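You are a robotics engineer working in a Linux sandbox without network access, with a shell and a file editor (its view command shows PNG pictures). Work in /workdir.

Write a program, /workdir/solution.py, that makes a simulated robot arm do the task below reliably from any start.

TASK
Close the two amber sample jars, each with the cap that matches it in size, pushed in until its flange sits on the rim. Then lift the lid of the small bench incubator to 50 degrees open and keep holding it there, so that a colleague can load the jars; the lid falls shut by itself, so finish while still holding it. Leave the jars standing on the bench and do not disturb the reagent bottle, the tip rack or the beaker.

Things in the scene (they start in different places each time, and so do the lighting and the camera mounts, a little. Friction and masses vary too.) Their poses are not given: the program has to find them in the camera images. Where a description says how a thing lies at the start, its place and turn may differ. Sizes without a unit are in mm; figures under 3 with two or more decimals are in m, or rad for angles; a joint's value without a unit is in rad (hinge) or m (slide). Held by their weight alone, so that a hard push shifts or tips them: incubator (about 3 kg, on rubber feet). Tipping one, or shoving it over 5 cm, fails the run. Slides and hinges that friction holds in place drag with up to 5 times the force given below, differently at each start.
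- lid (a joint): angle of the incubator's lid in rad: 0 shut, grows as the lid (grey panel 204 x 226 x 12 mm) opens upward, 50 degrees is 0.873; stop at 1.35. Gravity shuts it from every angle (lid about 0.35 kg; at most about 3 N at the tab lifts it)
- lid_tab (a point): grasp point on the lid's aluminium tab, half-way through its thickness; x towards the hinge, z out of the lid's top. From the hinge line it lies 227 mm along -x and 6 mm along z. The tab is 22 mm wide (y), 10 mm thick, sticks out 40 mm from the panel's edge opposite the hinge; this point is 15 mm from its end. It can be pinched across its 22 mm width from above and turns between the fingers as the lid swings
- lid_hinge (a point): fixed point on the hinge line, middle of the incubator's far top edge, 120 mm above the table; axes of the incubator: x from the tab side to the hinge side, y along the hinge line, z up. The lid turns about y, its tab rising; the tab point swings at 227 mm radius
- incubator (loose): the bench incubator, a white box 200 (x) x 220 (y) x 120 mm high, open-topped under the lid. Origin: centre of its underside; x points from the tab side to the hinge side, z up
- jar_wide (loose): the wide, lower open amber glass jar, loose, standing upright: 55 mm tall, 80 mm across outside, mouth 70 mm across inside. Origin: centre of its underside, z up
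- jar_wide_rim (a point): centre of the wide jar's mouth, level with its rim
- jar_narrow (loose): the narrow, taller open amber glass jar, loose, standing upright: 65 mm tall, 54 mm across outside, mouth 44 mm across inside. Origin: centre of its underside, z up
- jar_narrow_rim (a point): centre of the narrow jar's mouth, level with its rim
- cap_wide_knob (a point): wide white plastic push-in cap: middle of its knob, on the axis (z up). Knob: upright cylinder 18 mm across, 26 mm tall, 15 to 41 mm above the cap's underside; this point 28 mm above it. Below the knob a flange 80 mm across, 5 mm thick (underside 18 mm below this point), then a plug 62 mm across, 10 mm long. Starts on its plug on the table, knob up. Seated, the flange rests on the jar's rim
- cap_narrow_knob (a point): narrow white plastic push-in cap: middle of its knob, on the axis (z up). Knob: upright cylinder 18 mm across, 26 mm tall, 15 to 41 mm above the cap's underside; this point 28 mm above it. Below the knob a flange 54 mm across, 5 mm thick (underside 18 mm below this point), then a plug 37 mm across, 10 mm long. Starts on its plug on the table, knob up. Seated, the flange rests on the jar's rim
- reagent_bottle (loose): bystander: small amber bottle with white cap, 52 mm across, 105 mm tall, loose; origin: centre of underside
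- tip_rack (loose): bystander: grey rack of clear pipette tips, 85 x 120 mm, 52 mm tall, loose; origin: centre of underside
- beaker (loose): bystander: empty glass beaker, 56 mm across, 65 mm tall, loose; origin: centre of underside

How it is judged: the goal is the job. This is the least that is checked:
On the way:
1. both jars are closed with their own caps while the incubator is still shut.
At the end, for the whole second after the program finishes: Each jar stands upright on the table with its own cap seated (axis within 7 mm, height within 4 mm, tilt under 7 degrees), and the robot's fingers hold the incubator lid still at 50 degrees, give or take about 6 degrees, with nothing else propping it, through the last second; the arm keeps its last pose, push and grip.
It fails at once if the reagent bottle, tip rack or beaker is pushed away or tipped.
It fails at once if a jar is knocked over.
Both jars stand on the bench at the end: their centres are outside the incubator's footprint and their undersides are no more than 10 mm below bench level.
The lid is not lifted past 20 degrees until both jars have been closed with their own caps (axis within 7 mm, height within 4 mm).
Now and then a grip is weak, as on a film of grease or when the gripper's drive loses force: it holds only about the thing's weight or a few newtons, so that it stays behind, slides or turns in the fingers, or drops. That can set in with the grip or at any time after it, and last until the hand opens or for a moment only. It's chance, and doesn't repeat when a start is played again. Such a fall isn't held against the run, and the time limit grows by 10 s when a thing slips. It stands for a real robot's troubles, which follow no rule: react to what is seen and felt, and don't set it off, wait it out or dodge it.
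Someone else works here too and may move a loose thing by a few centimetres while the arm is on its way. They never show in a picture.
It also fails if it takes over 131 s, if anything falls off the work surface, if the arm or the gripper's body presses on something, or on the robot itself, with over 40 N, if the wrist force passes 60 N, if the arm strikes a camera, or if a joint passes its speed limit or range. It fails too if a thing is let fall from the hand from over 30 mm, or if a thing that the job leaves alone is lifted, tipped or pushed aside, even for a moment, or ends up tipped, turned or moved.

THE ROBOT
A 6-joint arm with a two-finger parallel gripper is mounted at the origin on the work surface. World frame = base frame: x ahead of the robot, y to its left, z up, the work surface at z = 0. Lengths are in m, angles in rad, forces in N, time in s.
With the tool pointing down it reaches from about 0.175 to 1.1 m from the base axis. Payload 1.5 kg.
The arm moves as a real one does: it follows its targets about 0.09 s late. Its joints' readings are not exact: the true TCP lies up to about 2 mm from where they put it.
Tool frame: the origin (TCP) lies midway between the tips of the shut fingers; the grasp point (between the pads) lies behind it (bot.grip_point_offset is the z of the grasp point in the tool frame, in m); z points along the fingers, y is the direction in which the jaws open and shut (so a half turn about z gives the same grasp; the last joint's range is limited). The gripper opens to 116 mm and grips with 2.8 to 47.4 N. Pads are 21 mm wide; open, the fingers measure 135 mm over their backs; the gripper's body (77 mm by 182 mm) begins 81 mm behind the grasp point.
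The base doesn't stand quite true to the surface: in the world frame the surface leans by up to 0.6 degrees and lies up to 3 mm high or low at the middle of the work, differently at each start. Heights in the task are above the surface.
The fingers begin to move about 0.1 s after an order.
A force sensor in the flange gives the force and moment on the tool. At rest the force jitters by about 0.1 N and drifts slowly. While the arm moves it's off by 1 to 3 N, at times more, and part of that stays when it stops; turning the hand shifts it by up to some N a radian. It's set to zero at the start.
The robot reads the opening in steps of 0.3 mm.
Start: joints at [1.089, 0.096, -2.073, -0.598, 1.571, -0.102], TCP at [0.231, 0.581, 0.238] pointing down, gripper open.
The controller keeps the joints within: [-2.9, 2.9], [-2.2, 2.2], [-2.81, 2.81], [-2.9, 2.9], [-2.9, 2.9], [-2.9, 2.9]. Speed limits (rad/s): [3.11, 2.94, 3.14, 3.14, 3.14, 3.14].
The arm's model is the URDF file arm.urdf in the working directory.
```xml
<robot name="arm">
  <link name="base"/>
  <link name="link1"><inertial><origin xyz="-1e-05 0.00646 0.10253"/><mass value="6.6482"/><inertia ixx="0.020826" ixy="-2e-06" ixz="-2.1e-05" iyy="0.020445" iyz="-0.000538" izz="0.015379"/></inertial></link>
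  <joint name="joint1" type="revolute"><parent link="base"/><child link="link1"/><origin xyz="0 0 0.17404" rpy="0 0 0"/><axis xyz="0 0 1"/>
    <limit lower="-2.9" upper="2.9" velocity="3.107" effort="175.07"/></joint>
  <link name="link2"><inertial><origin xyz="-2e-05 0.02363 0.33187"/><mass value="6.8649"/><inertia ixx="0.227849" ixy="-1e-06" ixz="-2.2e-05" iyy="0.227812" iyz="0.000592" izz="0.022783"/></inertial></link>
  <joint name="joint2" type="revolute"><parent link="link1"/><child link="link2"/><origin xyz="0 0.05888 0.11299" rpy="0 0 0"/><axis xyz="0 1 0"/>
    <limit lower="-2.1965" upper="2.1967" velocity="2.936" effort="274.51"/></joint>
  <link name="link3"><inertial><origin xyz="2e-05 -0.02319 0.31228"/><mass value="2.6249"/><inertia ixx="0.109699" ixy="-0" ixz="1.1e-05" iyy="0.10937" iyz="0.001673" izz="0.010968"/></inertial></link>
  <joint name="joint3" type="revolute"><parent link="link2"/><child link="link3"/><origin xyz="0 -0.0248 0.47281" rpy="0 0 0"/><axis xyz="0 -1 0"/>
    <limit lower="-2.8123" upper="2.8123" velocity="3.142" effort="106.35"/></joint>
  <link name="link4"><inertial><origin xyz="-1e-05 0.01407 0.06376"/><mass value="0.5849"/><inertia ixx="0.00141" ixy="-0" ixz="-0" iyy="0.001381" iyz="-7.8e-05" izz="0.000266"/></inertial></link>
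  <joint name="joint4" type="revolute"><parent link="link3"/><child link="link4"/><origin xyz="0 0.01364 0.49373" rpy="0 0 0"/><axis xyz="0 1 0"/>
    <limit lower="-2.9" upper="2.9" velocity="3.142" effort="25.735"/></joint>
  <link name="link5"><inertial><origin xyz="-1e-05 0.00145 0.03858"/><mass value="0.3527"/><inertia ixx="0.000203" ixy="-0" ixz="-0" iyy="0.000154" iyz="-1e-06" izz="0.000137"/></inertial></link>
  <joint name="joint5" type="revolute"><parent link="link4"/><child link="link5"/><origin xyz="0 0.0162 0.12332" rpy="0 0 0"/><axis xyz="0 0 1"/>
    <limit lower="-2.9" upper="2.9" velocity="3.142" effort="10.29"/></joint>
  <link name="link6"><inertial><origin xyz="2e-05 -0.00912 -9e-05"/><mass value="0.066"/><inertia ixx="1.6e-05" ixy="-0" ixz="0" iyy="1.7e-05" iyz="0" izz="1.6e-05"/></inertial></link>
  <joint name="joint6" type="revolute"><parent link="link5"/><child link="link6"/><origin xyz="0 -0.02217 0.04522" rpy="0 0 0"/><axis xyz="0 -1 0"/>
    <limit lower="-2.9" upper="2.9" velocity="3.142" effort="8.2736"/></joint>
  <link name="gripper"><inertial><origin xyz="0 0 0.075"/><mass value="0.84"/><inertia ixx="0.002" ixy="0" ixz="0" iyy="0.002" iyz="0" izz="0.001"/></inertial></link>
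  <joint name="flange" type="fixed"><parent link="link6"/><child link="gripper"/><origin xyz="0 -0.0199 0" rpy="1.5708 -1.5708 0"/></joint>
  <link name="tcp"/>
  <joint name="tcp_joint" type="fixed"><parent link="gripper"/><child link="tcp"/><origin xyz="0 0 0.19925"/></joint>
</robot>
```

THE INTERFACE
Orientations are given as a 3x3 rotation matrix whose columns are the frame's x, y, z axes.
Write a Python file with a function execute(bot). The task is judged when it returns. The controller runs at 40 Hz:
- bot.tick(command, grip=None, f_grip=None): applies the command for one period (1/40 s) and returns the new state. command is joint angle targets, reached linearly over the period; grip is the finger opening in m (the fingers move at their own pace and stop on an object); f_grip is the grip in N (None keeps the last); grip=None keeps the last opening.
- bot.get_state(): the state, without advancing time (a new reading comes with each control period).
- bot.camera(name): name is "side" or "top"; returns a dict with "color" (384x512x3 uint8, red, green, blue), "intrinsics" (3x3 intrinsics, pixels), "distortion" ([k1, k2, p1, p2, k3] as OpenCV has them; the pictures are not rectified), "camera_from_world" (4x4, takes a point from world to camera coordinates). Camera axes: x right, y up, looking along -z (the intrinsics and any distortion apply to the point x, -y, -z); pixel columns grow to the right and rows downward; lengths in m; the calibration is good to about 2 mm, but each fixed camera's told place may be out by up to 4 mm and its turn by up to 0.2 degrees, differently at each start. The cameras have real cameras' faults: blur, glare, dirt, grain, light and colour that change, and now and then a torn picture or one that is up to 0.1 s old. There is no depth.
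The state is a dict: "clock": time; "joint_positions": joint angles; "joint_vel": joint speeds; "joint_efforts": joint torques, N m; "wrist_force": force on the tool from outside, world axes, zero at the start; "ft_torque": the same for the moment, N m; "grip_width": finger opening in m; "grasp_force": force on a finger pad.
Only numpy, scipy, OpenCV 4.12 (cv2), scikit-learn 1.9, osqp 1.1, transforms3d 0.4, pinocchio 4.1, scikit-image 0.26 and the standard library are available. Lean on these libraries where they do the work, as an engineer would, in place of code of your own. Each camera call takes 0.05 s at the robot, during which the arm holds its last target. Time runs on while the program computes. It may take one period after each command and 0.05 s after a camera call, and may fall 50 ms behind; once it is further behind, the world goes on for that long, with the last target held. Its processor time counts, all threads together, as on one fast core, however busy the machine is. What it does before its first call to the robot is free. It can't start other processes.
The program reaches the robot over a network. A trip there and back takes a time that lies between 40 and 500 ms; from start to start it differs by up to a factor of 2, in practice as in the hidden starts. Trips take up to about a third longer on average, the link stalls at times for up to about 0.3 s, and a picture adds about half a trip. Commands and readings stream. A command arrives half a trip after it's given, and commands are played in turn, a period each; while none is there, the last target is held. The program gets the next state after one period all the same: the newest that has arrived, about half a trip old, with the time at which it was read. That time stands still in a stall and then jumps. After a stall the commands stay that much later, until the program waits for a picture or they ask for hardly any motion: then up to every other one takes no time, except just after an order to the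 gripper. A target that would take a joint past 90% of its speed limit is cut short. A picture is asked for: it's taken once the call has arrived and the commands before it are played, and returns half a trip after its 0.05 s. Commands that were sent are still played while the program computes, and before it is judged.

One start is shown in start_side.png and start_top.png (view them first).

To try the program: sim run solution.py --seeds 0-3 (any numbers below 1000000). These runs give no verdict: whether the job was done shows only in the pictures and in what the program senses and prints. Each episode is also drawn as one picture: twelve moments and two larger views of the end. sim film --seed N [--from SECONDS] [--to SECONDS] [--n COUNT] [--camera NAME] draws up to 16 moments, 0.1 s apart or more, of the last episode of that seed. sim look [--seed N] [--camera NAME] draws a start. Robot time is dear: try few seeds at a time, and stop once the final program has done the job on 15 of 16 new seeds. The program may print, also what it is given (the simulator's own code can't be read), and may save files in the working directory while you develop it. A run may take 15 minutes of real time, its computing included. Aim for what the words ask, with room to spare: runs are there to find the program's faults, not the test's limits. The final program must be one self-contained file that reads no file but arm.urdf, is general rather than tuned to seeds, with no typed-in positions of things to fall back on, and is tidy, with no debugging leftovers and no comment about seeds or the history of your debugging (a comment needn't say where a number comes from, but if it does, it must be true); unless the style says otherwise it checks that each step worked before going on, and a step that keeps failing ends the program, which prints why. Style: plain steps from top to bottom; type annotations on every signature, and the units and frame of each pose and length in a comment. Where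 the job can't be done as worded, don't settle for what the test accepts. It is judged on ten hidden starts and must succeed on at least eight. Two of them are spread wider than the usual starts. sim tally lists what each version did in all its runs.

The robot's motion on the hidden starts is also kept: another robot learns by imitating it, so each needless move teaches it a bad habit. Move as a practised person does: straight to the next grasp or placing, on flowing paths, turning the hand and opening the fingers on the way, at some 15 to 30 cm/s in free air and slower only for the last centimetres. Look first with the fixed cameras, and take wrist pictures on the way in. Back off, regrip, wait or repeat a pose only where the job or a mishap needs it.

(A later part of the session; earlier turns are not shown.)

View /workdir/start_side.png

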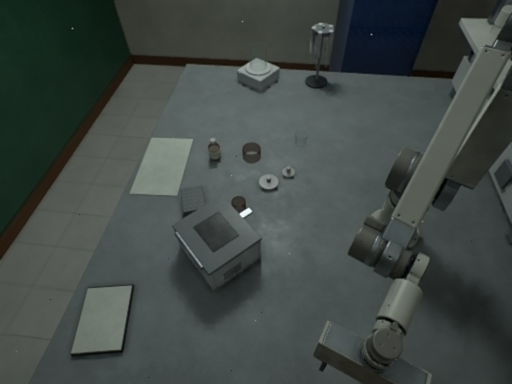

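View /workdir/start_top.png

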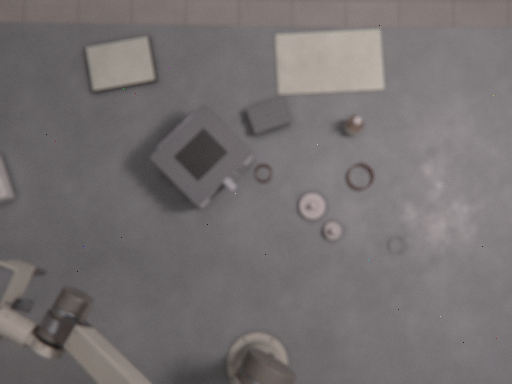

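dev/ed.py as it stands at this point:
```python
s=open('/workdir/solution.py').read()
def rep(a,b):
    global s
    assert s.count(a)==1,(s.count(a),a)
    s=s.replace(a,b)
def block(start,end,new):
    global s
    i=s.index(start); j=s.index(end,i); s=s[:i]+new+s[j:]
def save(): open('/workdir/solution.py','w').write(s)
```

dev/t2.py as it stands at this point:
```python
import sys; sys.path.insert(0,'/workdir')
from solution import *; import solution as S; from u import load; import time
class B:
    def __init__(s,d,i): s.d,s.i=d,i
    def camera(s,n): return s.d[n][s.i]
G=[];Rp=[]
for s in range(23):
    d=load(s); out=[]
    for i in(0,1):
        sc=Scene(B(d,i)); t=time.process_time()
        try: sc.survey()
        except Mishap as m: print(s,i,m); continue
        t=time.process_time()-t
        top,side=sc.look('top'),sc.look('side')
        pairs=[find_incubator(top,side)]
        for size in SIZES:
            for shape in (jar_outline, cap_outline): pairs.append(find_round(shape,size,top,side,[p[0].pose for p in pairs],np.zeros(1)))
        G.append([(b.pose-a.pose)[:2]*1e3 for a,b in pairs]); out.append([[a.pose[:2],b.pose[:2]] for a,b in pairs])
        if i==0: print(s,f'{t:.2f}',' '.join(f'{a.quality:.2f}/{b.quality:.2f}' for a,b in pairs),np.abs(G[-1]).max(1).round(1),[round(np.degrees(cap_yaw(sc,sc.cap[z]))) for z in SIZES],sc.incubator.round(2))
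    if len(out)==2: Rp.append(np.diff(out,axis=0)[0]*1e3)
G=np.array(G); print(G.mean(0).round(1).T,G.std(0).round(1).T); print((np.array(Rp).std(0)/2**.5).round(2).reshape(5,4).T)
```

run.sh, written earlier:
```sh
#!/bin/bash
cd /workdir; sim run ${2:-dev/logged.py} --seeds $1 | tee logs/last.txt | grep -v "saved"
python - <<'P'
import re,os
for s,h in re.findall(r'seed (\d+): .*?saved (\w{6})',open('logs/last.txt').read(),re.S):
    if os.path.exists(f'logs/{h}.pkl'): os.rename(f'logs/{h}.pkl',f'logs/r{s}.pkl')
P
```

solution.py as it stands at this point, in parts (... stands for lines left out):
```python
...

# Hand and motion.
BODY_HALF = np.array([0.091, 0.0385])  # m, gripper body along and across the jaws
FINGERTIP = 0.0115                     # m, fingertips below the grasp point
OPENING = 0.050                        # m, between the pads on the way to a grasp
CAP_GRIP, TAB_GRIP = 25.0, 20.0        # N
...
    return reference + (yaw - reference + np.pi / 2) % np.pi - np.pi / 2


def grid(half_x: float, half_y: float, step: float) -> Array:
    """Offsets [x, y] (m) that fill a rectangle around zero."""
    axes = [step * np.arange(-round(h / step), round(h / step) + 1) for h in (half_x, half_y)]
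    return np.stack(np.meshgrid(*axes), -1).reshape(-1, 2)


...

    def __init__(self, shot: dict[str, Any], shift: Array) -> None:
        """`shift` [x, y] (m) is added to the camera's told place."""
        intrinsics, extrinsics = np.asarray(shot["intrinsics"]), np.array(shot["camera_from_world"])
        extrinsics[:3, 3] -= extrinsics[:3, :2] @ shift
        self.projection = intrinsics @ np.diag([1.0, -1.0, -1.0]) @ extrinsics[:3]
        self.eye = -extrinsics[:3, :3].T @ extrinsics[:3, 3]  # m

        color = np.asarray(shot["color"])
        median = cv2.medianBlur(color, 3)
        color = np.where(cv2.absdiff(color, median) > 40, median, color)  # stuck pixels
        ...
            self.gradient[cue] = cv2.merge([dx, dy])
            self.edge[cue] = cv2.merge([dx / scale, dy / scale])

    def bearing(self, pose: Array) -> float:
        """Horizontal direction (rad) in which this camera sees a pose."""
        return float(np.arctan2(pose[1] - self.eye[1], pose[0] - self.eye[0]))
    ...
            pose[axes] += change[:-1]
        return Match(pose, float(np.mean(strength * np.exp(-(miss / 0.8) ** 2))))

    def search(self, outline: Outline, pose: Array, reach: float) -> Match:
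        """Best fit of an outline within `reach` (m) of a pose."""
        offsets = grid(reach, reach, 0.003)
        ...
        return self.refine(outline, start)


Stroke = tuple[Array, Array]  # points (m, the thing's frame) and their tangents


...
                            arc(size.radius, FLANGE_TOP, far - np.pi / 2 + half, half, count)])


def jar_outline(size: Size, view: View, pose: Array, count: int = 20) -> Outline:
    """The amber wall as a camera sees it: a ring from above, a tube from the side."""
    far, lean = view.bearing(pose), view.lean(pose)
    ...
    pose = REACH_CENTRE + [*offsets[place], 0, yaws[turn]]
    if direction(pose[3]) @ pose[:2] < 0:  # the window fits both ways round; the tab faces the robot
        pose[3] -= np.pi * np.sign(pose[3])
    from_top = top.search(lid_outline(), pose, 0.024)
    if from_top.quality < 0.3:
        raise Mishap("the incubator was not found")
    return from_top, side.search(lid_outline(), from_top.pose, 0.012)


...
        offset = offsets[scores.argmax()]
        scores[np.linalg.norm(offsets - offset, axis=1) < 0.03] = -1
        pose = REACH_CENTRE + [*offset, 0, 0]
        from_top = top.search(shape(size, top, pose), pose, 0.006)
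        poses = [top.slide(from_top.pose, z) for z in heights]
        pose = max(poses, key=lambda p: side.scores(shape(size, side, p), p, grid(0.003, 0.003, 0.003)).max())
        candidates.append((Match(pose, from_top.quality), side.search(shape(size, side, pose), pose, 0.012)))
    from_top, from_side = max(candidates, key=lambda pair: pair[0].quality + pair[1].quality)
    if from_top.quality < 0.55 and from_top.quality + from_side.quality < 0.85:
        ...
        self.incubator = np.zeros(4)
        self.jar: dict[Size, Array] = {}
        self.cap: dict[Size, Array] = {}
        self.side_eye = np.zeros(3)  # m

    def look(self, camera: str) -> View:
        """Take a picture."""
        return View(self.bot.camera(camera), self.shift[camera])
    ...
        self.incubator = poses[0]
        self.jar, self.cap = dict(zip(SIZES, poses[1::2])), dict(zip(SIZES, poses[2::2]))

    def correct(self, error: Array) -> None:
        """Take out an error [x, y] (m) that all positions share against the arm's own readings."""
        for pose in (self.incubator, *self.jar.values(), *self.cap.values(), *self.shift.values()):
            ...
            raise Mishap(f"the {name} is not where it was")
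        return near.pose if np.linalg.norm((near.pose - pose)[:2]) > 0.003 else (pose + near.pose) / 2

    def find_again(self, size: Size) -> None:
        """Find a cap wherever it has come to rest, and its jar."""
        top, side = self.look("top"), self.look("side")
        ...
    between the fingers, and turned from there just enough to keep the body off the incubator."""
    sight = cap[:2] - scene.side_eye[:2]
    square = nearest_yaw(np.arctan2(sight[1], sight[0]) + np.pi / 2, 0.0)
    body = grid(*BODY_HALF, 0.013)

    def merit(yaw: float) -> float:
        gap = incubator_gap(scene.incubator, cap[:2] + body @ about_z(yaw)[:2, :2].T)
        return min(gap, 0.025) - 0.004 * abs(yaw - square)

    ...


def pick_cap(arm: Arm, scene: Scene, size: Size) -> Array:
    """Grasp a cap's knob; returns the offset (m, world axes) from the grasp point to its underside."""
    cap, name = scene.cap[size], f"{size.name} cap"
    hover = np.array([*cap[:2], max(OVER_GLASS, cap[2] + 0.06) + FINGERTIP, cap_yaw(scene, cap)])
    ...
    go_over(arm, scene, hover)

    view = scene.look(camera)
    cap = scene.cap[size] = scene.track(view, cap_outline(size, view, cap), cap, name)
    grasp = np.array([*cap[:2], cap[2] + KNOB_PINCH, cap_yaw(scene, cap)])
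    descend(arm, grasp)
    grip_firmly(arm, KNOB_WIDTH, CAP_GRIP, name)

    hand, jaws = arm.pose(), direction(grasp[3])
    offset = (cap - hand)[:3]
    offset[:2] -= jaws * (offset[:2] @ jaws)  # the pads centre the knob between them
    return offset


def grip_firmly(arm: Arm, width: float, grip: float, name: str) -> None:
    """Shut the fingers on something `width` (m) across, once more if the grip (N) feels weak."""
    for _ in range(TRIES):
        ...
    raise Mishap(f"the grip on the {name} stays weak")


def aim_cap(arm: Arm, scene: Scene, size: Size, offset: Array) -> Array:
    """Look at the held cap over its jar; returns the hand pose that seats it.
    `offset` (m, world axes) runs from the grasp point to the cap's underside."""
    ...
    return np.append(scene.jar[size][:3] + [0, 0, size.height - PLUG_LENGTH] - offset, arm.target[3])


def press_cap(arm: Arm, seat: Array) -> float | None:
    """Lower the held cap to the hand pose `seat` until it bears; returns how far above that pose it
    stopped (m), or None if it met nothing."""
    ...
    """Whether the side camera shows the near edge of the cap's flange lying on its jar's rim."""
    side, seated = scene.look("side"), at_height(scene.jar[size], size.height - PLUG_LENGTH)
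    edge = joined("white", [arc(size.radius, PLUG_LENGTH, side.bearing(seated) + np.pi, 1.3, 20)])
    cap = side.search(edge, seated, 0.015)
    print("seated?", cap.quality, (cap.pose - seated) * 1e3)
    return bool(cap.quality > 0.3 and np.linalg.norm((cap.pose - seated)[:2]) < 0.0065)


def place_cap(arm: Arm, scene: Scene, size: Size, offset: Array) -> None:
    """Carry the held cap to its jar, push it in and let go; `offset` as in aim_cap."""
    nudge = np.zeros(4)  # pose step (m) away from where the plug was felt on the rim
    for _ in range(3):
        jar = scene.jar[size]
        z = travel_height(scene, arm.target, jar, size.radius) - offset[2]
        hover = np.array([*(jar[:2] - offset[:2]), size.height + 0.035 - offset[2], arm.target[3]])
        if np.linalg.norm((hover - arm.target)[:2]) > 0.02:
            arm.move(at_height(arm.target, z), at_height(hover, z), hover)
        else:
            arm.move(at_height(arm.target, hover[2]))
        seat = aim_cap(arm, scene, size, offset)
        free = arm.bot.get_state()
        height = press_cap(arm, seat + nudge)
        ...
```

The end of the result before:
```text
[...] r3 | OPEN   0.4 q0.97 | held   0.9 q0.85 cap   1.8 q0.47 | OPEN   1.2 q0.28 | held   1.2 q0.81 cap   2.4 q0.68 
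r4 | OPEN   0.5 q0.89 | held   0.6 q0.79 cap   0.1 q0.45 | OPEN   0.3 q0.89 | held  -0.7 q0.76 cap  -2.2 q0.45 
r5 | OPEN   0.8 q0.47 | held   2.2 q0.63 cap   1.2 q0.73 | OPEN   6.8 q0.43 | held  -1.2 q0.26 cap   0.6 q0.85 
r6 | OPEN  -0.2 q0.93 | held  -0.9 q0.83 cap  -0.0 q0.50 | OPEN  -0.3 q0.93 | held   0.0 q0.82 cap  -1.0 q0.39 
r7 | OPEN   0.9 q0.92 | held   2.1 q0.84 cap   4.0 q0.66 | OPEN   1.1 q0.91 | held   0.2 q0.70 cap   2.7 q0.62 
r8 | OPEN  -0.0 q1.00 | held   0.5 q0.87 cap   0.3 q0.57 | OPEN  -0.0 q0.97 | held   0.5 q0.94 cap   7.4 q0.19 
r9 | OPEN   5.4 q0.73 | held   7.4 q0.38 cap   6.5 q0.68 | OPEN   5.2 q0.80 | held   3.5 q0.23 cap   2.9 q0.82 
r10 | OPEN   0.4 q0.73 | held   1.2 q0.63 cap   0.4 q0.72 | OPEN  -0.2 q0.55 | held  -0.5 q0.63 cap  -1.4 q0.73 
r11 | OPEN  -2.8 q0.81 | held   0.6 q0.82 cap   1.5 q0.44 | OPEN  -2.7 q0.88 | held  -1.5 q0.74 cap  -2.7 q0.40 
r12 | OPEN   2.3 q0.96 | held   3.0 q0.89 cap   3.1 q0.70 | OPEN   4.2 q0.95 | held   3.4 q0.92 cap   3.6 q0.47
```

```bash
cd /workdir/dev; python - <<'E'
from ed import *
rep('''FINGERTIP = 0.0115 ''','''PAD_WIDTH = 0.021                      # m
FINGERTIP = 0.0115 ''')
block('    def search(self','Stroke = tuple','''    def search(self, outline: Outline, pose: Array, offsets: Array) -> Match:
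        """Best fit of an outline near one of the offsets [x, y] (m) from a pose."""
        wide = outline.turns and np.abs(offsets).max() > 0.02
        poses = [pose + [0, 0, 0, turn] for turn in (np.radians(np.arange(-20, 21, 4)) if wide else [0])]
        scores = np.array([self.scores(outline, turned, offsets) for turned in poses])
        turn, place = np.unravel_index(scores.argmax(), scores.shape)
        start = poses[turn] + [*offsets[place], 0, 0]
        match = self.refine(outline, start)
        return match if np.linalg.norm((match.pose - start)[:2]) < 0.008 else Match(start, 0.0)


''')
rep('def grid(half_x: float, half_y: float, step: float) -> Array:\n    """Offsets [x, y] (m) that fill a rectangle around zero."""\n    axes = [step * np.arange(-round(h / step), round(h / step) + 1) for h in (half_x, half_y)]\n    return np.stack(np.meshgrid(*axes), -1).reshape(-1, 2)',
'''def grid(half_x: float, half_y: float, step: float, yaw: float = 0.0) -> Array:
    """Offsets [x, y] (m) that fill a rectangle around zero, turned by `yaw`."""
    axes = [step * np.arange(-round(h / step), round(h / step) + 1) for h in (half_x, half_y)]
    return np.stack(np.meshgrid(*axes), -1).reshape(-1, 2) @ about_z(yaw)[:2, :2].T


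def around(reach: float) -> Array:
    """Offsets [x, y] (m) of a local search, up to `reach` (m) each way."""
    return grid(reach, reach, 0.003)''')
rep('top.search(lid_outline(), pose, 0.024)','top.search(lid_outline(), pose, around(0.024))')
rep('side.search(lid_outline(), from_top.pose, 0.012)','side.search(lid_outline(), from_top.pose, around(0.015))')
rep('top.search(shape(size, top, pose), pose, 0.006)','top.search(shape(size, top, pose), pose, around(0.009))')
rep('grid(0.003, 0.003, 0.003)).max())','around(0.003)).max())')
rep('''        candidates.append((Match(pose, from_top.quality), side.search(shape(size, side, pose), pose, 0.012)))''',
'''        from_side = side.search(shape(size, side, pose), pose, around(0.015))
        candidates.append((Match(pose, from_top.quality), from_side))''')
rep('side.search(edge, seated, 0.015)','side.search(edge, seated, around(0.015))')
rep('cap.quality > 0.3 and np','cap.quality > SEEN and np')
rep('''    body = grid(*BODY_HALF, 0.013)

''','''
''')
rep("cap[:2] + body @ about_z(yaw)[:2, :2].T)","cap[:2] + grid(*BODY_HALF, 0.013, yaw))")
rep('def jar_outline','''def finger_outline(gap: float, low: float) -> Outline:
    """The bright gap (m) between the black pads, from `low` (m) above the grasp point upward.
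    Its frame lies at the grasp point with x along the line of sight."""
    high = low + 0.04
    return joined("white", [line([0, -gap / 2, high], [0, -gap / 2, low], 12),
                            line([0, gap / 2, low], [0, gap / 2, high], 12)])


def jar_outline''')
rep('''        self.side_eye = np.zeros(3)  # m
''','''        self.side_eye = np.zeros(3)  # m
        self.doubt = 0.004 ** 2 * np.eye(2)  # m^2, covariance of the error all positions share
''')
block('    def correct(self','    def find_again','''    def calibrate(self, view: View, axis: Array, error: float, quality: float) -> None:
        """Kalman update of the error that all positions share against the arm's own readings, from
        a part of the hand seen `error` (m) off along the horizontal vector `axis`."""
        noise = (0.0005 / max(quality, 0.1) ** 3) ** 2  # m^2
        spread = axis @ self.doubt @ axis + noise
        print("  cal", error * 1e3, quality, (axis @ self.doubt @ axis) / spread)
        if quality < SEEN or error ** 2 > 3.5 ** 2 * spread:
            return
        gain = self.doubt @ axis / spread
        self.doubt -= np.outer(gain, axis @ self.doubt)
        for pose in (self.incubator, *self.jar.values(), *self.cap.values(), *self.shift.values()):
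            pose[:2] -= gain * error
        view.move(-gain * error)

    def see_fingers(self, side: View, hand: Array, opening: float, low: float) -> None:
        """Calibrate on the fingers, `opening` (m) apart at the pose `hand`; `low` as in finger_outline."""
        self.doubt += 0.0012 ** 2 * np.eye(2)  # the arm's error changes from place to place
        sight = side.bearing(hand)
        gap = opening * abs(np.sin(hand[3] - sight)) - PAD_WIDTH * abs(np.cos(hand[3] - sight))
        if gap > 0.008:
            across, pose = direction(sight + np.pi / 2), np.append(hand[:3], sight)
            reach = min(3.5 * np.sqrt(across @ self.doubt @ across), 0.013)
            match = side.search(finger_outline(gap, low), pose, grid(0.0, reach, 0.001, sight))
            self.calibrate(side, across, (match.pose - pose)[:2] @ across, match.quality)

    def track(self, view: View, outline: Outline, pose: Array, name: str,
              hidden: Callable[[Array], Array] | None = None) -> Array:
        """The present pose of a thing last seen at `pose`. `hidden` marks the world points (m) that
        something other than the incubator covers."""
        def fit(start: Array) -> tuple[Match, float]:
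            points = start[:3] + outline.points
            keep = outline.turns | clear_of_lid(view.eye, points, self.incubator)
            if hidden is not None:
                keep &= ~hidden(points)
            if keep.mean() < 0.25:
                return Match(start, 0.0), 0.0
            return view.search(outline.only(keep), start, around(0.003)), float(keep.mean())

        near, near_share = fit(pose)
        far, far_share = fit(view.search(outline, pose, around(0.066)).pose)
        print("track", name, near.quality, near_share, (near.pose - pose) * 1e3, far.quality, far_share, (far.pose - pose) * 1e3)
        moved = far.quality > max(near.quality + 0.15, 0.45) and far.quality * far_share > 0.25
        if not moved and near_share > 0 and near.quality < 0.3:
            raise Mishap(f"the {name} is not where it was")
        match, share = (far, far_share) if moved else (near, near_share)
        distance = np.linalg.norm((match.pose - pose)[:2])
        if share < 0.55:  # too little in sight to better the last estimate
            return match.pose if distance > 0.007 else pose
        return match.pose if distance > 0.003 else (pose + match.pose) / 2

''')
rep('''        intrinsics, extrinsics = np.asarray(shot["intrinsics"]), np.array(shot["camera_from_world"])
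        extrinsics[:3, 3] -= extrinsics[:3, :2] @ shift
''','''        intrinsics, extrinsics = np.asarray(shot["intrinsics"]), np.asarray(shot["camera_from_world"])
''')
rep('''extrinsics[:3, 3]  # m
''','''extrinsics[:3, 3]  # m
        self.move(shift)
''')
rep('''    def bearing(self''','''    def move(self, shift: Array) -> None:
        """Correct the camera's place by `shift` [x, y] (m)."""
        self.projection[:, 3] -= self.projection[:, :2] @ shift
        self.eye[:2] += shift

    def bearing(self''')
rep('''    """Grasp a cap's knob; returns the offset (m, world axes) from the grasp point to its underside."""''','''    """Grasp a cap's knob; returns the hand pose at which it was grasped."""''')
rep('''    cap = scene.cap[size] = scene.track(view, cap_outline(size, view, cap), cap, name)
''','''    if camera == "side":
        scene.see_fingers(view, arm.pose(), OPENING, -0.006)
    cap = scene.cap[size] = scene.track(view, cap_outline(size, view, cap), scene.cap[size], name)
''')
block('''
    hand, jaws = arm.pose(), direction(grasp[3])''','def grip_firmly','''    return arm.pose()


def in_hand(cap: Array, grasp: Array) -> Array:
    """Offset (m, world axes) from the grasp point to the underside of a cap that stood at the pose
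    `cap` when it was grasped at the hand pose `grasp`."""
    offset, jaws = (cap - grasp)[:3], direction(grasp[3])
    offset[:2] -= jaws * (offset[:2] @ jaws)  # the pads centre the knob between them
    return offset


''')
block('def aim_cap','def press_cap','''def aim_cap(arm: Arm, scene: Scene, size: Size, grasp: Array) -> Array:
    """Look at the cap, picked up at the hand pose `grasp`, over its jar; returns the hand pose that
    seats it."""
    arm.wait(0.15)
    side = scene.look("side")
    if arm.dropped():
        raise Mishap("it slipped out of the fingers")
    hand = arm.pose()
    scene.see_fingers(side, hand, KNOB_WIDTH, 0.012)

    # Along the jaws the cap is exactly where the hand is, so any error there is the cameras'.
    expected = np.append(hand[:3] + in_hand(scene.cap[size], grasp), 0.0)
    sight = side.bearing(expected)
    away, across, jaws = direction(sight), direction(sight + np.pi / 2), direction(hand[3])
    held = side.search(held_cap_outline(size, side, expected), expected,
                       grid(0.014, 0.004, 0.002, sight) - 0.008 * away)
    error = (held.pose - expected)[:2] if held.quality > 0.5 else np.zeros(2)
    scene.calibrate(side, jaws * (jaws @ across), (held.pose - expected)[:2] @ across, 0.9 * held.quality)
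    print("held", held.quality, (held.pose - expected)[:2] @ away, (hand - arm.target) * 1e3)

    offset, depth = in_hand(scene.cap[size], grasp), error @ away
    if depth < -0.0055:  # a cap that has slid down the pads looks nearer than it is
        offset[2] += depth / side.lean(expected)
    else:
        offset[:2] += 0.3 * depth * away

    def behind_cap(points: Array) -> Array:
        at_flange = sight_lines(side.eye, points, hand[2] + offset[2] + PLUG_LENGTH)
        return np.linalg.norm(at_flange - hand[:2] - offset[:2], axis=1) < size.radius + 0.012

    jar = scene.jar[size]
    jar = scene.jar[size] = scene.track(side, jar_outline(size, side, jar), jar, f"{size.name} jar", behind_cap)
    return np.append(jar[:3] + [0, 0, size.height - PLUG_LENGTH] - offset, arm.target[3])


''')
rep('''def place_cap(arm: Arm, scene: Scene, size: Size, offset: Array) -> None:
    """Carry the held cap to its jar, push it in and let go; `offset` as in aim_cap."""''','''def place_cap(arm: Arm, scene: Scene, size: Size, grasp: Array) -> None:
    """Carry the cap, picked up at the hand pose `grasp`, to its jar, push it in and let go."""''')
rep('''        jar = scene.jar[size]
        z = travel''','''        jar, offset = scene.jar[size], in_hand(scene.cap[size], grasp)
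        z = travel''')
rep('aim_cap(arm, scene, size, offset)','aim_cap(arm, scene, size, grasp)')
save()
E
python t2.py | tail -9; cd ..; dev/run.sh 8,13-19
```

```text
21 0.28 0.75/0.79 0.65/0.87 0.83/0.83 0.60/0.85 0.82/0.75 [2.  0.  1.7 0.5 0.5] [-4, 1] [0.6  0.23 0.   0.5 ]
22 0.31 0.76/0.88 0.59/0.71 0.89/0.93 0.63/0.85 0.83/0.84 [1.2 0.4 0.8 0.6 0.1] [5, 8] [0.57 0.25 0.   0.78]
[[-0.4 -0.1  0.2 -0.3  0.4]
 [ 0.2 -0.2 -0.  -0.4 -0. ]] [[1.  0.7 0.4 0.7 0.6]
 [2.1 0.8 0.6 1.1 1. ]]
[[0.2  0.13 0.11 0.3  0.17]
 [0.15 0.17 0.11 0.46 0.22]
 [0.1  0.11 0.12 0.12 0.1 ]
 [0.06 0.07 0.06 0.09 0.09]]
seed 8: ran (40.84 s, 0.67 s of it while the program computed)
  peaks (forces smoothed over 0.04 s; joint_speed as a share of its limit): {'wrist_N': 24.84, 'joint_speed': 0.51}; upsets: ['cap_wide was moved 16 mm at 3.5 s']
  printed:
    [4.4 #114]   cal 9.9158 0.4758 0.4474
    [4.4 #114] track wide cap 0.0 1.0 [3. 3. 0. 0.] 0.9092 1.0 [ 9.057 13.404  0.     0.   ]
    [8.0 #243]   cal 10.0 0.0 0.0
    [8.0 #243]   cal -4.1678 0.5149 0.4505
    [8.0 #243] held 0.5721 0.0018 [1.964 0.284 2.716 1.035]
    [8.0 #243] track wide jar 0.8817 0.6538 [-0.025 -0.558  0.     0.   ] 0.8781 0.6538 [-0.034 -0.575  0.     0.   ]
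    [10.2 #331] pressed -0.0007 [ 0.364 -0.008 -0.727  0.177]
    [10.9 #343] seated? 0.7076 [-0.263 -2.515  0.     0.   ]
    [12.9 #407]   cal 7.9914 0.4838 0.2832
    [12.9 #407] track narrow cap 0.7423 1.0 [-0.12  -0.877  0.     0.   ] 0.7421 1.0 [-0.04  -0.803  0.     0.   ]
    [16.2 #522]   cal 9.3139 0.9389 0.9497
    [16.2 #522]   cal 2.4164 0.145 0.0
    [16.2 #522] held 0.1611 -0.0075 [-0.78   1.021  0.866  0.416]
    [16.2 #522] track narrow jar 0.8662 0.8077 [0.084 0.105 0.    0.   ] 0.8679 0.8077 [0.053 0.131 0.    0.   ]
    [17.6 #577] pressed 0.0093 [ 0.274 -0.816  9.253 -0.681]
    [17.6 #577] the narrow cap did not go in
    [17.9 #589] bearing [-0.009  0.002] [-3.032  2.621 24.538]
    [19.0 #619]   cal -0.0053 0.8836 0.7728
    [19.0 #619]   cal 7.4464 0.1424 0.0
    [19.0 #619] held 0.1582 -0.0038 [-0.791  0.132 -0.735 -0.661]
    [19.0 #619] track narrow jar 0.8644 0.8077 [-0.153  0.002  0.     0.   ] 0.8647 0.8077 [-0.123 -0.037  0.     0.   ]
    [20.3 #673] pressed 0.0092 [ 1.884 -0.599  9.207  0.239]
    [20.3 #673] the narrow cap did not go in
    [20.6 #685] bearing [-0.012  0.006] [-2.603  1.976 24.129]
    [21.7 #715]   cal 0.0833 0.9716 0.8613
    [21.7 #715]   cal 4.973 0.1826 0.0001
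    [21.7 #715] held 0.2029 -0.0031 [-0.491  0.531 -0.756  0.156]
    [21.7 #715] track narrow jar 0.8699 0.8077 [-0.205  0.052  0.     0.   ] 0.8714 0.8077 [-0.215  0.067  0.     0.   ]
    [23.1 #769] pressed 0.0092 [ 2.536 -1.016  9.202  0.223]
    [23.1 #769] the narrow cap did not go in
    [23.4 #781] bearing [-0.009 -0.003] [-2.661  2.662 24.019]
    [23.7 #794] narrow cap: it is not seated
    [26.7 #886] track narrow jar 0.577 1.0 [-0.194 -1.545  0.     0.   ] 0.5782 1.0 [-0.264 -1.443  0.     0.   ]
    [26.7 #886] again [ 0.476 -0.357  0.06   0.   ] [ 0.483 -0.356  0.     0.   ]
    [29.1 #957]   cal -6.4316 0.4743 0.0717
    [29.1 #957] track narrow cap 0.358 1.0 [1.089 1.58  0.    0.   ] 0.3553 1.0 [0.944 1.916 0.    0.   ]
    [30.2 #1000] narrow cap: the fingers missed the narrow cap
    [33.2 #1091] track narrow jar 0.0 1.0 [-3. -3.  0.  0.] 0.5405 1.0 [-12.157  -1.744   0.      0.   ]
    [33.2 #1091] again [ 0.463 -0.353  0.067  0.   ] [ 0.472 -0.358  0.     0.   ]
    [35.3 #1160]   cal -5.1874 0.4664 0.1108
    [35.3 #1160] track narrow cap 0.3766 1.0 [ 6.355 -0.212  0.     0.   ] 0.3736 1.0 [ 6.257 -0.22   0.     0.   ]
    [36.4 #1202] narrow cap: the fingers missed the narrow cap
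    [39.4 #1291] narrow cap: the narrow cap was not found
    [39.4 #1291] stopped: the narrow jar could not be closed in 4 tries
seed 13: ran (30.78 s, 0.44 s of it while the program computed)
  peaks (forces smoothed over 0.04 s; joint_speed as a share of its limit): {'wrist_N': 19.85, 'joint_speed': 0.46}; upsets: ['cap_wide was moved 32 mm at 3.8 s']
  printed:
    [5.2 #130]   cal 8.9131 0.1968 0.004
    [5.2 #130] track wide cap 0.0 1.0 [ 3. -3.  0.  0.] 0.8367 1.0 [-17.578 -26.854   0.      0.   ]
    [8.8 #255]   cal 13.0 0.0 0.0001
    [8.8 #255]   cal 2.833 0.7494 0.9301
    [8.8 #255] held 0.8327 0.0004 [ 2.014 -0.452  2.874  0.714]
    [8.8 #255] track wide jar 0.912 0.6731 [ 0.012 -0.146  0.     0.   ] 0.9115 0.6731 [ 0.006 -0.217  0.     0.   ]
    [11.2 #348] pressed -0.0011 [ 0.259 -0.253 -1.117 -0.202]
    [12.0 #360] seated? 0.8765 [ 1.278 -0.226  0.     0.   ]
    [13.8 #411]   cal 6.8648 0.4316 0.0683
    [13.8 #411] track narrow cap 0.8766 1.0 [-0.003 -0.086  0.     0.   ] 0.8727 1.0 [-0.041 -0.051  0.     0.   ]
    [18.0 #555]   cal 7.0 0.0 0.0
    [18.0 #555]   cal -1.1783 0.5795 0.3729
    [18.0 #555] held 0.6439 0.0014 [-0.016 -0.57   0.264 -0.864]
    [18.0 #555] track narrow jar 0.8923 0.6731 [ 0.064 -0.383  0.     0.   ] 0.8929 0.6731 [ 0.081 -0.43   0.     0.   ]
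    [20.3 #648] pressed -0.0006 [ 0.532 -0.006 -0.607  0.064]
    [21.2 #660] seated? 0.7384 [0.678 0.854 0.    0.   ]
    [24.0 #740] track incubator 0.8242 1.0 [ 0.074  0.046  0.    -1.055] 0.8261 1.0 [ 0.104  0.059  0.    -0.536]
    [25.4 #795] tab -0.0001 1.9185 0.0007
    [29.3 #932] lid 51.0 0.679812
    [29.3 #932] done: both jars are closed and the lid is held open
seed 14: ran (23.08 s, 0.72 s of it while the program computed)
  peaks (forces smoothed over 0.04 s; joint_speed as a share of its limit): {'wrist_N': 19.22, 'joint_speed': 0.46}
  printed:
    [5.1 #146]   cal -9.0133 0.4579 0.3915
    [5.1 #146] track narrow cap 0.8237 1.0 [ 0.084 -0.363  0.     0.   ] 0.8204 1.0 [ 0.04  -0.338  0.     0.   ]
    [8.3 #261]   cal -7.2657 0.8213 0.9369
    [8.3 #261]   cal -5.3781 0.0808 0.0
    [8.3 #261] held 0.0898 -0.0037 [1.297 0.056 2.658 0.932]
    [8.3 #261] track narrow jar 0.8555 0.8077 [ 0.051 -0.543  0.     0.   ] 0.8552 0.8077 [ 0.096 -0.637  0.     0.   ]
    [9.7 #316] pressed 0.0098 [ 0.912 -0.382  9.797  0.107]
    [9.7 #316] the narrow cap did not go in
    [10.0 #328] bearing [0.012 0.001] [-1.171  2.477 14.519]
    [11.2 #358]   cal -1.1337 0.8553 0.7752
    [11.2 #358]   cal -3.2458 0.1149 0.0
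    [11.2 #358] held 0.1277 -0.0024 [ 0.937 -0.397  1.979  0.098]
    [11.2 #358] track narrow jar 0.8403 0.8077 [-0.691 -0.235  0.     0.   ] 0.8402 0.8077 [-0.692 -0.341  0.     0.   ]
    [12.5 #411] pressed 0.0098 [-0.613  0.049  9.797  0.164]
    [12.5 #411] the narrow cap did not go in
    [12.8 #423] bearing [0.009 0.001] [-1.152  2.591 19.729]
    [13.9 #453]   cal -0.2431 0.8874 0.7909
    [13.9 #453]   cal 3.8747 0.0009 0.0
    [13.9 #453] held 0.001 -0.0218 [-0.196  0.682  0.493  0.515]
    [14.0 #453] track narrow jar 0.8508 0.7692 [-0.84   0.098  0.     0.   ] 0.851 0.7692 [-0.763  0.074  0.     0.   ]
    [15.3 #506] pressed 0.0098 [-1.665 -0.475  9.848 -0.007]
    [15.3 #506] the narrow cap did not go in
    [15.6 #518] bearing [0.008 0.003] [-0.872  2.004 19.884]
    [15.9 #531] narrow cap: it is not seated
    [19.4 #636] track narrow jar 0.2557 1.0 [0.436 2.313 0.    0.   ] 0.1429 1.0 [-33.98  22.99   0.     0.  ]
    [19.4 #636] narrow cap: the narrow jar is not where it was
    [20.6 #647] track narrow jar 0.2642 1.0 [0.502 1.691 0.    0.   ] 0.17 1.0 [-37.093  30.039   0.      0.   ]
    [20.6 #647] narrow cap: the narrow jar is not where it was
    [21.7 #658] track narrow jar 0.273 1.0 [-0.027  1.458  0.     0.   ] 0.1738 1.0 [-36.152  22.71    0.      0.   ]
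    [21.7 #658] narrow cap: the narrow jar is not where it was
    [21.7 #658] stopped: the narrow jar could not be closed in 4 tries
seed 15: ran (31.5 s, 0.68 s of it while the program computed)
  peaks (forces smoothed over 0.04 s; joint_speed as a share of its limit): {'wrist_N': 55.18, 'joint_speed': 0.51}
  printed:
    [4.3 #118]   cal -11.1875 0.48 0.4603
    [4.3 #118] track wide cap 0.8766 1.0 [ 0.086 -0.019  0.     0.   ] 0.8778 1.0 [ 0.143 -0.038  0.     0.   ]
    [7.6 #235]   cal -8.6736 0.6725 0.8039
    [7.6 #235]   cal 11.3574 0.67 0.4676
    [7.6 #235] held 0.7445 0.0039 [ 1.891 -0.316  3.111  0.452]
    [7.6 #235] track wide jar 0.7863 0.6538 [ 0.258 -1.118  0.     0.   ] 0.7854 0.6538 [ 0.163 -1.043  0.     0.   ]
    [9.0 #290] pressed 0.0095 [ 0.86  -0.015  9.493  0.227]
    [9.0 #290] the wide cap did not go in
    [9.3 #302] bearing [ 0.013 -0.002] [-2.981  0.075 18.079]
    [10.4 #332]   cal -1.2411 0.6586 0.541
    [10.4 #332]   cal 4.0 0.0 0.0
    [10.4 #332] held 0.0 0.006 [0.37  0.084 0.308 0.228]
    [10.4 #332] track wide jar 0.8131 0.6154 [ 0.137 -0.597  0.     0.   ] 0.8122 0.6154 [ 0.131 -0.525  0.     0.   ]
    [11.7 #385] pressed 0.0095 [-1.049  0.361  9.496  0.176]
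    [11.7 #385] the wide cap did not go in
    [12.0 #397] bearing [0.02  0.002] [-4.366 -0.028 23.748]
    [13.2 #427]   cal -1.4044 0.6804 0.5514
    [13.2 #427]   cal 4.0 0.0 0.0
    [13.2 #427] held 0.0 0.004 [-0.657  0.077 -0.675 -0.149]
    [13.2 #427] track wide jar 0.8019 0.6154 [ 0.019 -0.125  0.     0.   ] 0.8019 0.6154 [-0.038  0.076  0.     0.   ]
    [14.5 #481] pressed 0.0095 [-1.454 -0.42   9.471 -0.214]
    [14.5 #481] the wide cap did not go in
    [14.8 #493] bearing [ 0.012 -0.003] [-3.663  0.358 23.988]
    [15.2 #506] wide cap: it is not seated
    [18.3 #598] track wide jar 0.4187 1.0 [-0.163 -0.103  0.     0.   ] 0.3342 1.0 [-11.126  36.36    0.      0.   ]
    [18.3 #598] again [ 0.602 -0.026  0.051  0.   ] [ 0.597 -0.028  0.     0.   ]
    [20.5 #671]   cal 1.1549 0.471 0.11
    [20.5 #671] track wide cap 0.3935 1.0 [ 0.309 -0.289  0.     0.   ] 0.3922 1.0 [ 0.511 -0.145  0.     0.   ]
    [21.2 #701] wide cap: the fingers missed the wide cap
    [24.4 #795] track wide jar 0.4729 1.0 [6.785 1.739 0.    0.   ] 0.3104 1.0 [-2.173 46.15   0.     0.   ]
    [24.4 #795] again [ 0.619 -0.022  0.     0.   ] [ 0.603 -0.026  0.     0.   ]
    [26.8 #874]   cal 2.8455 0.3871 0.0509
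    [26.8 #874] track wide cap 0.0368 1.0 [ 2.889 -3.716  0.     0.   ] 0.2811 1.0 [ 15.898 -41.733   0.      0.   ]
    [26.8 #874] wide cap: the wide cap is not where it was
    [30.1 #970] track wide jar 0.0 1.0 [3. 3. 0. 0.] 0.3622 1.0 [-0.939 44.619  0.     0.   ]
    [30.1 #970] wide cap: the wide jar is not where it was
    [30.1 #970] stopped: the wide jar could not be closed in 4 tries
seed 16: ran (34.7 s, 1.55 s of it while the program computed)
  peaks (forces smoothed over 0.04 s; joint_speed as a share of its limit): {'wrist_N': 18.55, 'joint_speed': 0.47}; upsets: ['cap_wide was moved 20 mm at 4.6 s']
  printed:
    [6.0 #144]   cal -8.6866 0.5062 0.5398
    [6.0 #144] track wide cap 0.0 1.0 [ 3. -3.  0.  0.] 0.8665 1.0 [19.692 -3.846  0.     0.   ]
    [9.6 #267]   cal -8.0 0.0 0.0
    [9.6 #267]   cal 7.9183 0.6778 0.786
    [9.6 #267] held 0.7531 0.0035 [ 1.634 -0.652  2.424  0.628]
    [9.6 #267] track wide jar 0.8047 0.7308 [-0.01   0.477  0.     0.   ] 0.8069 0.7308 [-0.061  0.481  0.     0.   ]
    [11.8 #357] pressed -0.0002 [ 0.835 -0.818 -0.164 -0.324]
    [12.7 #369] seated? 0.6668 [ 2.75  -4.644  0.     0.   ]
    [14.7 #430]   cal -10.0326 0.4684 0.142
    [14.7 #430] track narrow cap 0.6827 1.0 [ 0.057 -0.479  0.     0.   ] 0.6825 1.0 [ 0.003 -0.536  0.     0.   ]
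    [19.0 #582]   cal -11.4684 0.6659 0.6204
    [19.0 #582]   cal 4.9392 0.2563 0.0051
    [19.0 #582] held 0.2848 0.0009 [ 0.604 -1.242  0.951 -1.501]
    [19.0 #582] track narrow jar 0.8904 0.5 [-0.122  0.054  0.     0.   ] 0.8928 0.5 [-0.217  0.098  0.     0.   ]
    [21.5 #683] pressed -0.0023 [ 0.57  -0.063 -2.318  0.15 ]
    [22.3 #695] seated? 0.5849 [6.73 0.58 0.   0.  ]
    [22.3 #695] narrow cap: it is not seated
    [25.6 #787] track narrow jar 0.356 0.7692 [2.595 4.593 0.    0.   ] 0.3071 0.5577 [-5.789 45.607  0.     0.   ]
    [25.6 #787] again [ 0.592 -0.093  0.054  0.   ] [ 0.589 -0.09   0.     0.   ]
    [27.8 #850] track incubator 0.7616 1.0 [-0.434  0.683  0.     2.178] 0.7623 1.0 [-0.408  0.662  0.     2.139]
    [29.1 #901] tab 0.0042 -8.3322 -0.0048
    [33.2 #1048] lid 50.5 0.5101203
    [33.2 #1048] done: both jars are closed and the lid is held open
seed 17: ran (29.37 s, 0.47 s of it while the program computed)
  peaks (forces smoothed over 0.04 s; joint_speed as a share of its limit): {'wrist_N': 17.46, 'joint_speed': 0.42}
  printed:
    [4.7 #136]   cal -10.2797 0.4113 0.2524
    [4.7 #136] track wide cap 0.8839 1.0 [-0.21   0.574  0.     0.   ] 0.884 1.0 [-0.145  0.558  0.     0.   ]
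    [8.2 #255]   cal -7.4231 0.5494 0.6149
    [8.2 #255]   cal 7.6905 0.6737 0.6781
    [8.2 #255] held 0.7486 0.0028 [ 1.519 -0.612  2.042  0.25 ]
    [8.2 #255] track wide jar 0.8016 0.6923 [-0.049 -0.197  0.     0.   ] 0.7987 0.6923 [-0.027 -0.043  0.     0.   ]
    [10.5 #345] pressed -0.0009 [ 0.35  -0.464 -0.95  -0.079]
    [11.2 #357] seated? 0.8515 [ 2.251 -0.187  0.     0.   ]
    [12.8 #402]   cal -8.6889 0.3897 0.0437
    [12.8 #402] track narrow cap 0.5991 1.0 [0.193 0.161 0.    0.   ] 0.5998 1.0 [0.178 0.172 0.    0.   ]
    [16.4 #527]   cal -8.6556 0.4926 0.2329
    [16.4 #527]   cal 2.0369 0.5506 0.2881
    [16.4 #527] held 0.6118 0.0015 [-0.474 -1.096  0.71  -1.367]
    [16.4 #527] track narrow jar 0.7542 0.7885 [-0.221  0.093  0.     0.   ] 0.7536 0.7885 [-0.16   0.038  0.     0.   ]
    [18.6 #613] pressed 0.0002 [ 0.524 -0.227  0.169  0.011]
    [19.3 #625] seated? 0.6957 [ 3.608 -0.541  0.     0.   ]
    [22.4 #723] track incubator 0.6505 1.0 [-0.006 -0.297  0.    22.839] 0.6499 1.0 [ 0.025 -0.312  0.    23.752]
    [23.8 #781] tab 0.0013 8.0968 0.0028
    [27.9 #926] lid 50.5 0.5542414
    [27.9 #926] done: both jars are closed and the lid is held open
seed 18: ran (38.33 s, 0.57 s of it while the program computed)
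  peaks (forces smoothed over 0.04 s; joint_speed as a share of its limit): {'wrist_N': 20.06, 'joint_speed': 0.57}; upsets: ['cap_wide was moved 35 mm at 3.8 s']
  printed:
    [4.9 #123]   cal -8.513 0.4701 0.4295
    [4.9 #123] track wide cap 0.106 1.0 [-8.473  1.522  0.     0.   ] 0.8367 0.875 [30.114 16.485  0.     0.   ]
    [8.8 #261]   cal -7.0 0.0 0.0
    [8.8 #261]   cal 5.7514 0.727 0.8707
    [8.8 #261] held 0.8078 0.0003 [1.204 0.209 0.579 1.173]
    [8.8 #261] track wide jar 0.8816 0.6731 [-0.108 -0.068  0.     0.   ] 0.8815 0.6731 [-0.144 -0.003  0.     0.   ]
    [11.0 #350] pressed -0.0008 [ 0.097 -0.252 -0.78  -0.338]
    [11.8 #362] seated? 0.8561 [ 0.909 -0.863  0.     0.   ]
    [13.7 #421]   cal -10.3334 0.4365 0.0918
    [13.7 #421] track narrow cap 0.7897 1.0 [0.032 0.595 0.    0.   ] 0.7874 1.0 [0.071 0.637 0.    0.   ]
    [17.5 #553]   cal -12.4231 0.5957 0.4265
    [17.5 #553]   cal -0.132 0.4713 0.1658
    [17.5 #553] held 0.5237 0.0006 [ 0.718 -0.774  1.933 -0.218]
    [17.5 #553] track narrow jar 0.5303 0.8077 [ 2.054 -5.196  0.     0.   ] 0.5262 0.8077 [ 2.218 -5.591  0.     0.   ]
    [18.8 #607] pressed 0.011 [ 1.357 -0.76  11.01  -0.116]
    [18.8 #607] the narrow cap did not go in
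    [19.1 #619] bearing [ 0.009 -0.018] [-1.948 -0.185 19.256]
    [20.3 #649]   cal -11.9753 0.5832 0.4435
    [20.3 #649]   cal -0.0689 0.4734 0.1883
    [20.3 #649] held 0.526 -0.0024 [-0.321 -0.091  0.431 -0.424]
    [20.3 #649] track narrow jar 0.47 0.7692 [ 1.434 -6.212  0.     0.   ] 0.4849 0.8077 [-0.169  0.158  0.     0.   ]
    [21.7 #703] pressed 0.0111 [ 0.676  0.451 11.117 -0.091]
    [21.7 #703] the narrow cap did not go in
    [22.0 #715] bearing [-0.002 -0.019] [-3.585 -0.021 19.692]
    [23.2 #745]   cal -11.3933 0.6683 0.6713
    [23.2 #745]   cal 0.2346 0.4142 0.1009
    [23.2 #745] held 0.4602 -0.0021 [-0.397  0.085  0.391 -0.082]
    [23.2 #745] track narrow jar 0.5234 0.7885 [-2.097  7.26   0.     0.   ] 0.5559 0.8462 [-3.018  9.326  0.     0.   ]
    [24.5 #798] pressed 0.011 [ 0.806  1.65  11.001  0.034]
    [24.5 #798] the narrow cap did not go in
    [24.8 #810] bearing [ 0.006 -0.014] [-0.346 -0.389 17.093]
    [25.2 #823] narrow cap: it is not seated
    [28.7 #929] track narrow jar 0.3216 1.0 [ 2.995 -1.464  0.     0.   ] 0.3754 1.0 [69.196 62.055  0.     0.   ]
    [28.7 #929] again [ 0.649 -0.278  0.057  0.   ] [ 0.65 -0.28  0.    0.  ]
    [31.5 #1023] track incubator 0.6318 1.0 [ 0.588 -0.375  0.    -3.402] 0.6337 1.0 [ 0.599 -0.438  0.    -2.262]
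    [32.8 #1074] tab 0.0018 7.3452 0.0024
    [36.9 #1220] lid 49.5 0.3876184
    [36.9 #1220] done: both jars are closed and the lid is held open
seed 19: ran (54.44 s, 0.46 s of it while the program computed)
  peaks (forces smoothed over 0.04 s; joint_speed as a share of its limit): {'wrist_N': 25.49, 'joint_speed': 0.52}
  printed:
    [4.3 #115]   cal -6.1627 0.4784 0.4554
    [4.3 #115] track narrow cap 0.7783 1.0 [0.19  0.285 0.    0.   ] 0.7796 1.0 [0.146 0.258 0.    0.   ]
    [8.6 #270]   cal -4.6238 0.9194 0.9636
    [8.6 #270]   cal -7.5997 0.2097 0.0001
    [8.6 #270] held 0.233 -0.0055 [1.237 0.081 1.897 1.364]
    [8.6 #270] track narrow jar 0.8553 0.8269 [-0.097  0.166  0.     0.   ] 0.8552 0.8269 [-0.121  0.181  0.     0.   ]
    [10.1 #331] pressed 0.0079 [ 0.586 -0.457  7.935  0.043]
    [10.1 #331] the narrow cap did not go in
    [10.4 #343] bearing [0.008 0.004] [-0.566  3.043 22.763]
    [11.6 #374]   cal -0.6289 0.864 0.7537
    [11.6 #374]   cal -4.0 0.0 0.0
    [11.6 #374] held 0.0 -0.006 [-0.274  0.267  0.486  0.071]
    [11.6 #374] track narrow jar 0.8597 0.8077 [-0.421  0.169  0.     0.   ] 0.8597 0.8077 [-0.386  0.109  0.     0.   ]
    [13.1 #434] pressed 0.0079 [-0.302 -0.516  7.902  1.131]
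    [13.1 #434] the narrow cap did not go in
    [13.4 #446] bearing [0.013 0.002] [-0.939  3.385 23.551]
    [14.6 #477]   cal -0.3233 0.868 0.7641
    [14.6 #477]   cal -4.0 0.0 0.0
    [14.6 #477] held 0.0 -0.004 [-0.418 -0.063  0.561 -0.562]
    [14.6 #477] track narrow jar 0.8486 0.8269 [-0.54  -0.119  0.     0.   ] 0.8496 0.8269 [-0.533 -0.101  0.     0.   ]
    [16.1 #537] pressed 0.0079 [-1.454 -0.938  7.921  0.363]
    [16.1 #537] the narrow cap did not go in
    [16.4 #549] bearing [0.013 0.003] [-0.947  2.968 23.165]
    [16.7 #562] narrow cap: it is not seated
    [20.0 #659] track narrow jar 0.4506 1.0 [ 0.283 -1.894  0.     0.   ] 0.2756 1.0 [-6.06  44.993  0.     0.   ]
    [20.0 #659] again [ 0.532 -0.355  0.067  0.   ] [ 0.528 -0.359  0.     0.   ]
    [22.3 #736]   cal 0.9165 0.479 0.0835
    [22.3 #736] track narrow cap 0.4116 1.0 [-3.616 -1.304  0.     0.   ] 0.4086 1.0 [-3.337 -1.323  0.     0.   ]
    [24.7 #816]   cal -1.0 0.0 0.0
    [24.7 #816]   cal -4.0 0.0 0.0
    [24.7 #816] held 0.0 -0.01 [-0.155  0.075  1.623 -0.137]
    [24.7 #816] track narrow jar 0.0 0.8077 [3. 3. 0. 0.] 0.8111 0.8462 [18.971  3.269  0.     0.   ]
    [25.6 #850] pressed 0.0156 [ 0.202 -0.889 15.563 -0.409]
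    [25.6 #850] the narrow cap did not go in
    [25.9 #862] bearing [0.089 0.083] [-0.531 -0.5    0.978]
    [27.0 #891]   cal -3.0 0.0 0.0
    [27.0 #891]   cal -4.0 0.0 0.0
    [27.0 #891] held 0.0 -0.008 [-0.203  0.195  1.023 -0.293]
    [27.0 #891] track narrow jar 0.0 0.8077 [3. 0. 0. 0.] 0.8398 0.8269 [14.61  -0.489  0.     0.   ]
    [27.8 #925] pressed 0.0153 [-0.135 -1.275 15.277  0.647]
    [27.8 #925] the narrow cap did not go in
    [28.1 #937] bearing [0.021 0.006] [-0.75  -0.035  4.96 ]
    [29.3 #966]   cal -1.339 0.8727 0.9147
    [29.3 #966]   cal -4.0 0.0 0.0
    [29.3 #966] held 0.0 -0.006 [-0.045  0.413  0.875  0.549]
    [29.3 #966] track narrow jar 0.8628 0.8269 [3.176 0.089 0.    0.   ] 0.8629 0.8269 [3.206 0.034 0.    0.   ]
    [30.1 #999] pressed 0.0156 [-0.91  -2.716 15.602 -1.107]
    [30.1 #999] the narrow cap did not go in
    [30.4 #1011] bearing [0.03  0.007] [-1.01  -0.203  8.59 ]
    [30.7 #1023] narrow cap: it is not seated
    [34.0 #1123] track narrow jar 0.4177 1.0 [2.959 2.374 0.    0.   ] 0.3195 1.0 [-2.719 38.137  0.     0.   ]
    [34.0 #1123] again [ 0.569 -0.353  0.056  0.   ] [ 0.569 -0.354  0.     0.   ]
    [36.1 #1190]   cal 1.6836 0.4946 0.1103
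    [36.1 #1190] track wide cap 0.8926 1.0 [-0.168 -0.198  0.     0.   ] 0.8874 1.0 [-0.162 -0.12   0.     0.   ]
    [40.4 #1344]   cal 1.7283 0.7957 0.8112
    [40.4 #1344]   cal 4.0 0.0 0.0
    [40.4 #1344] held 0.0 0.006 [0.439 0.029 1.639 0.377]
    [40.4 #1344] track wide jar 0.0 0.0 [0. 0. 0. 0.] 0.0 0.0 [28.591 49.904  0.     0.   ]
    [41.5 #1390] pressed 0.0121 [ 0.259  0.198 12.056  0.135]
    [41.5 #1390] the wide cap did not go in
    [41.8 #1402] bearing [ 0.01  -0.007] [-4.748  0.669 24.085]
    [43.0 #1432]   cal 0.1983 0.8109 0.7181
    [43.0 #1432]   cal 4.0 0.0 0.0
    [43.0 #1432] held 0.0 0.006 [-0.265  0.254  0.664  0.141]
    [43.0 #1432] track wide jar 0.0 0.0 [0. 0. 0. 0.] 0.0 0.0 [26.23  44.641  0.     0.   ]
    [44.2 #1480] pressed 0.012 [-0.254  0.291 11.985 -0.835]
    [44.2 #1480] the wide cap did not go in
    [44.5 #1492] bearing [ 0.006 -0.002] [-4.445  0.213 25.349]
    [45.6 #1522]   cal -0.367 0.8231 0.7203
    [45.6 #1522]   cal 4.0 0.0 0.0
    [45.6 #1522] held 0.0 0.006 [-0.383  0.082  0.519  0.208]
    [45.6 #1522] track wide jar 0.0 0.0 [0. 0. 0. 0.] 0.0 0.0 [26.573 45.079  0.     0.   ]
    [46.8 #1570] pressed 0.012 [-0.976  0.958 11.964 -0.009]
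    [46.8 #1570] the wide cap did not go in
    [47.1 #1582] bearing [ 0.015 -0.005] [-5.258  0.471 24.84 ]
    [47.5 #1595] wide cap: it is not seated
    [50.8 #1694] track wide jar 0.0 0.5192 [-3.  3.  0.  0.] 0.0 0.0 [27.513 59.403  0.     0.   ]
    [50.8 #1694] wide cap: the wide jar is not where it was
    [51.9 #1705] track wide jar 0.0 0.5192 [-3.  3.  0.  0.] 0.0 0.0 [27.241 59.534  0.     0.   ]
    [51.9 #1705] wide cap: the wide jar is not where it was
    [53.0 #1716] track wide jar 0.0 0.5192 [-3.  3.  0.  0.] 0.0 0.0 [27.649 59.215  0.     0.   ]
    [53.0 #1716] wide cap: the wide jar is not where it was
    [53.0 #1716] stopped: the wide jar could not be closed in 4 tries
seed 8 drawn, picture: /workdir/pics/film_47_8.png
seed 13 drawn, picture: /workdir/pics/film_47_13.png
seed 14 drawn, picture: /workdir/pics/film_47_14.png
seed 15 drawn, picture: /workdir/pics/film_47_15.png
seed 16 drawn, picture: /workdir/pics/film_47_16.png
seed 17 drawn, picture: /workdir/pics/film_47_17.png
seed 18 drawn, picture: /workdir/pics/film_47_18.png
seed 19 drawn, picture: /workdir/pics/film_47_19.png
8 run
```

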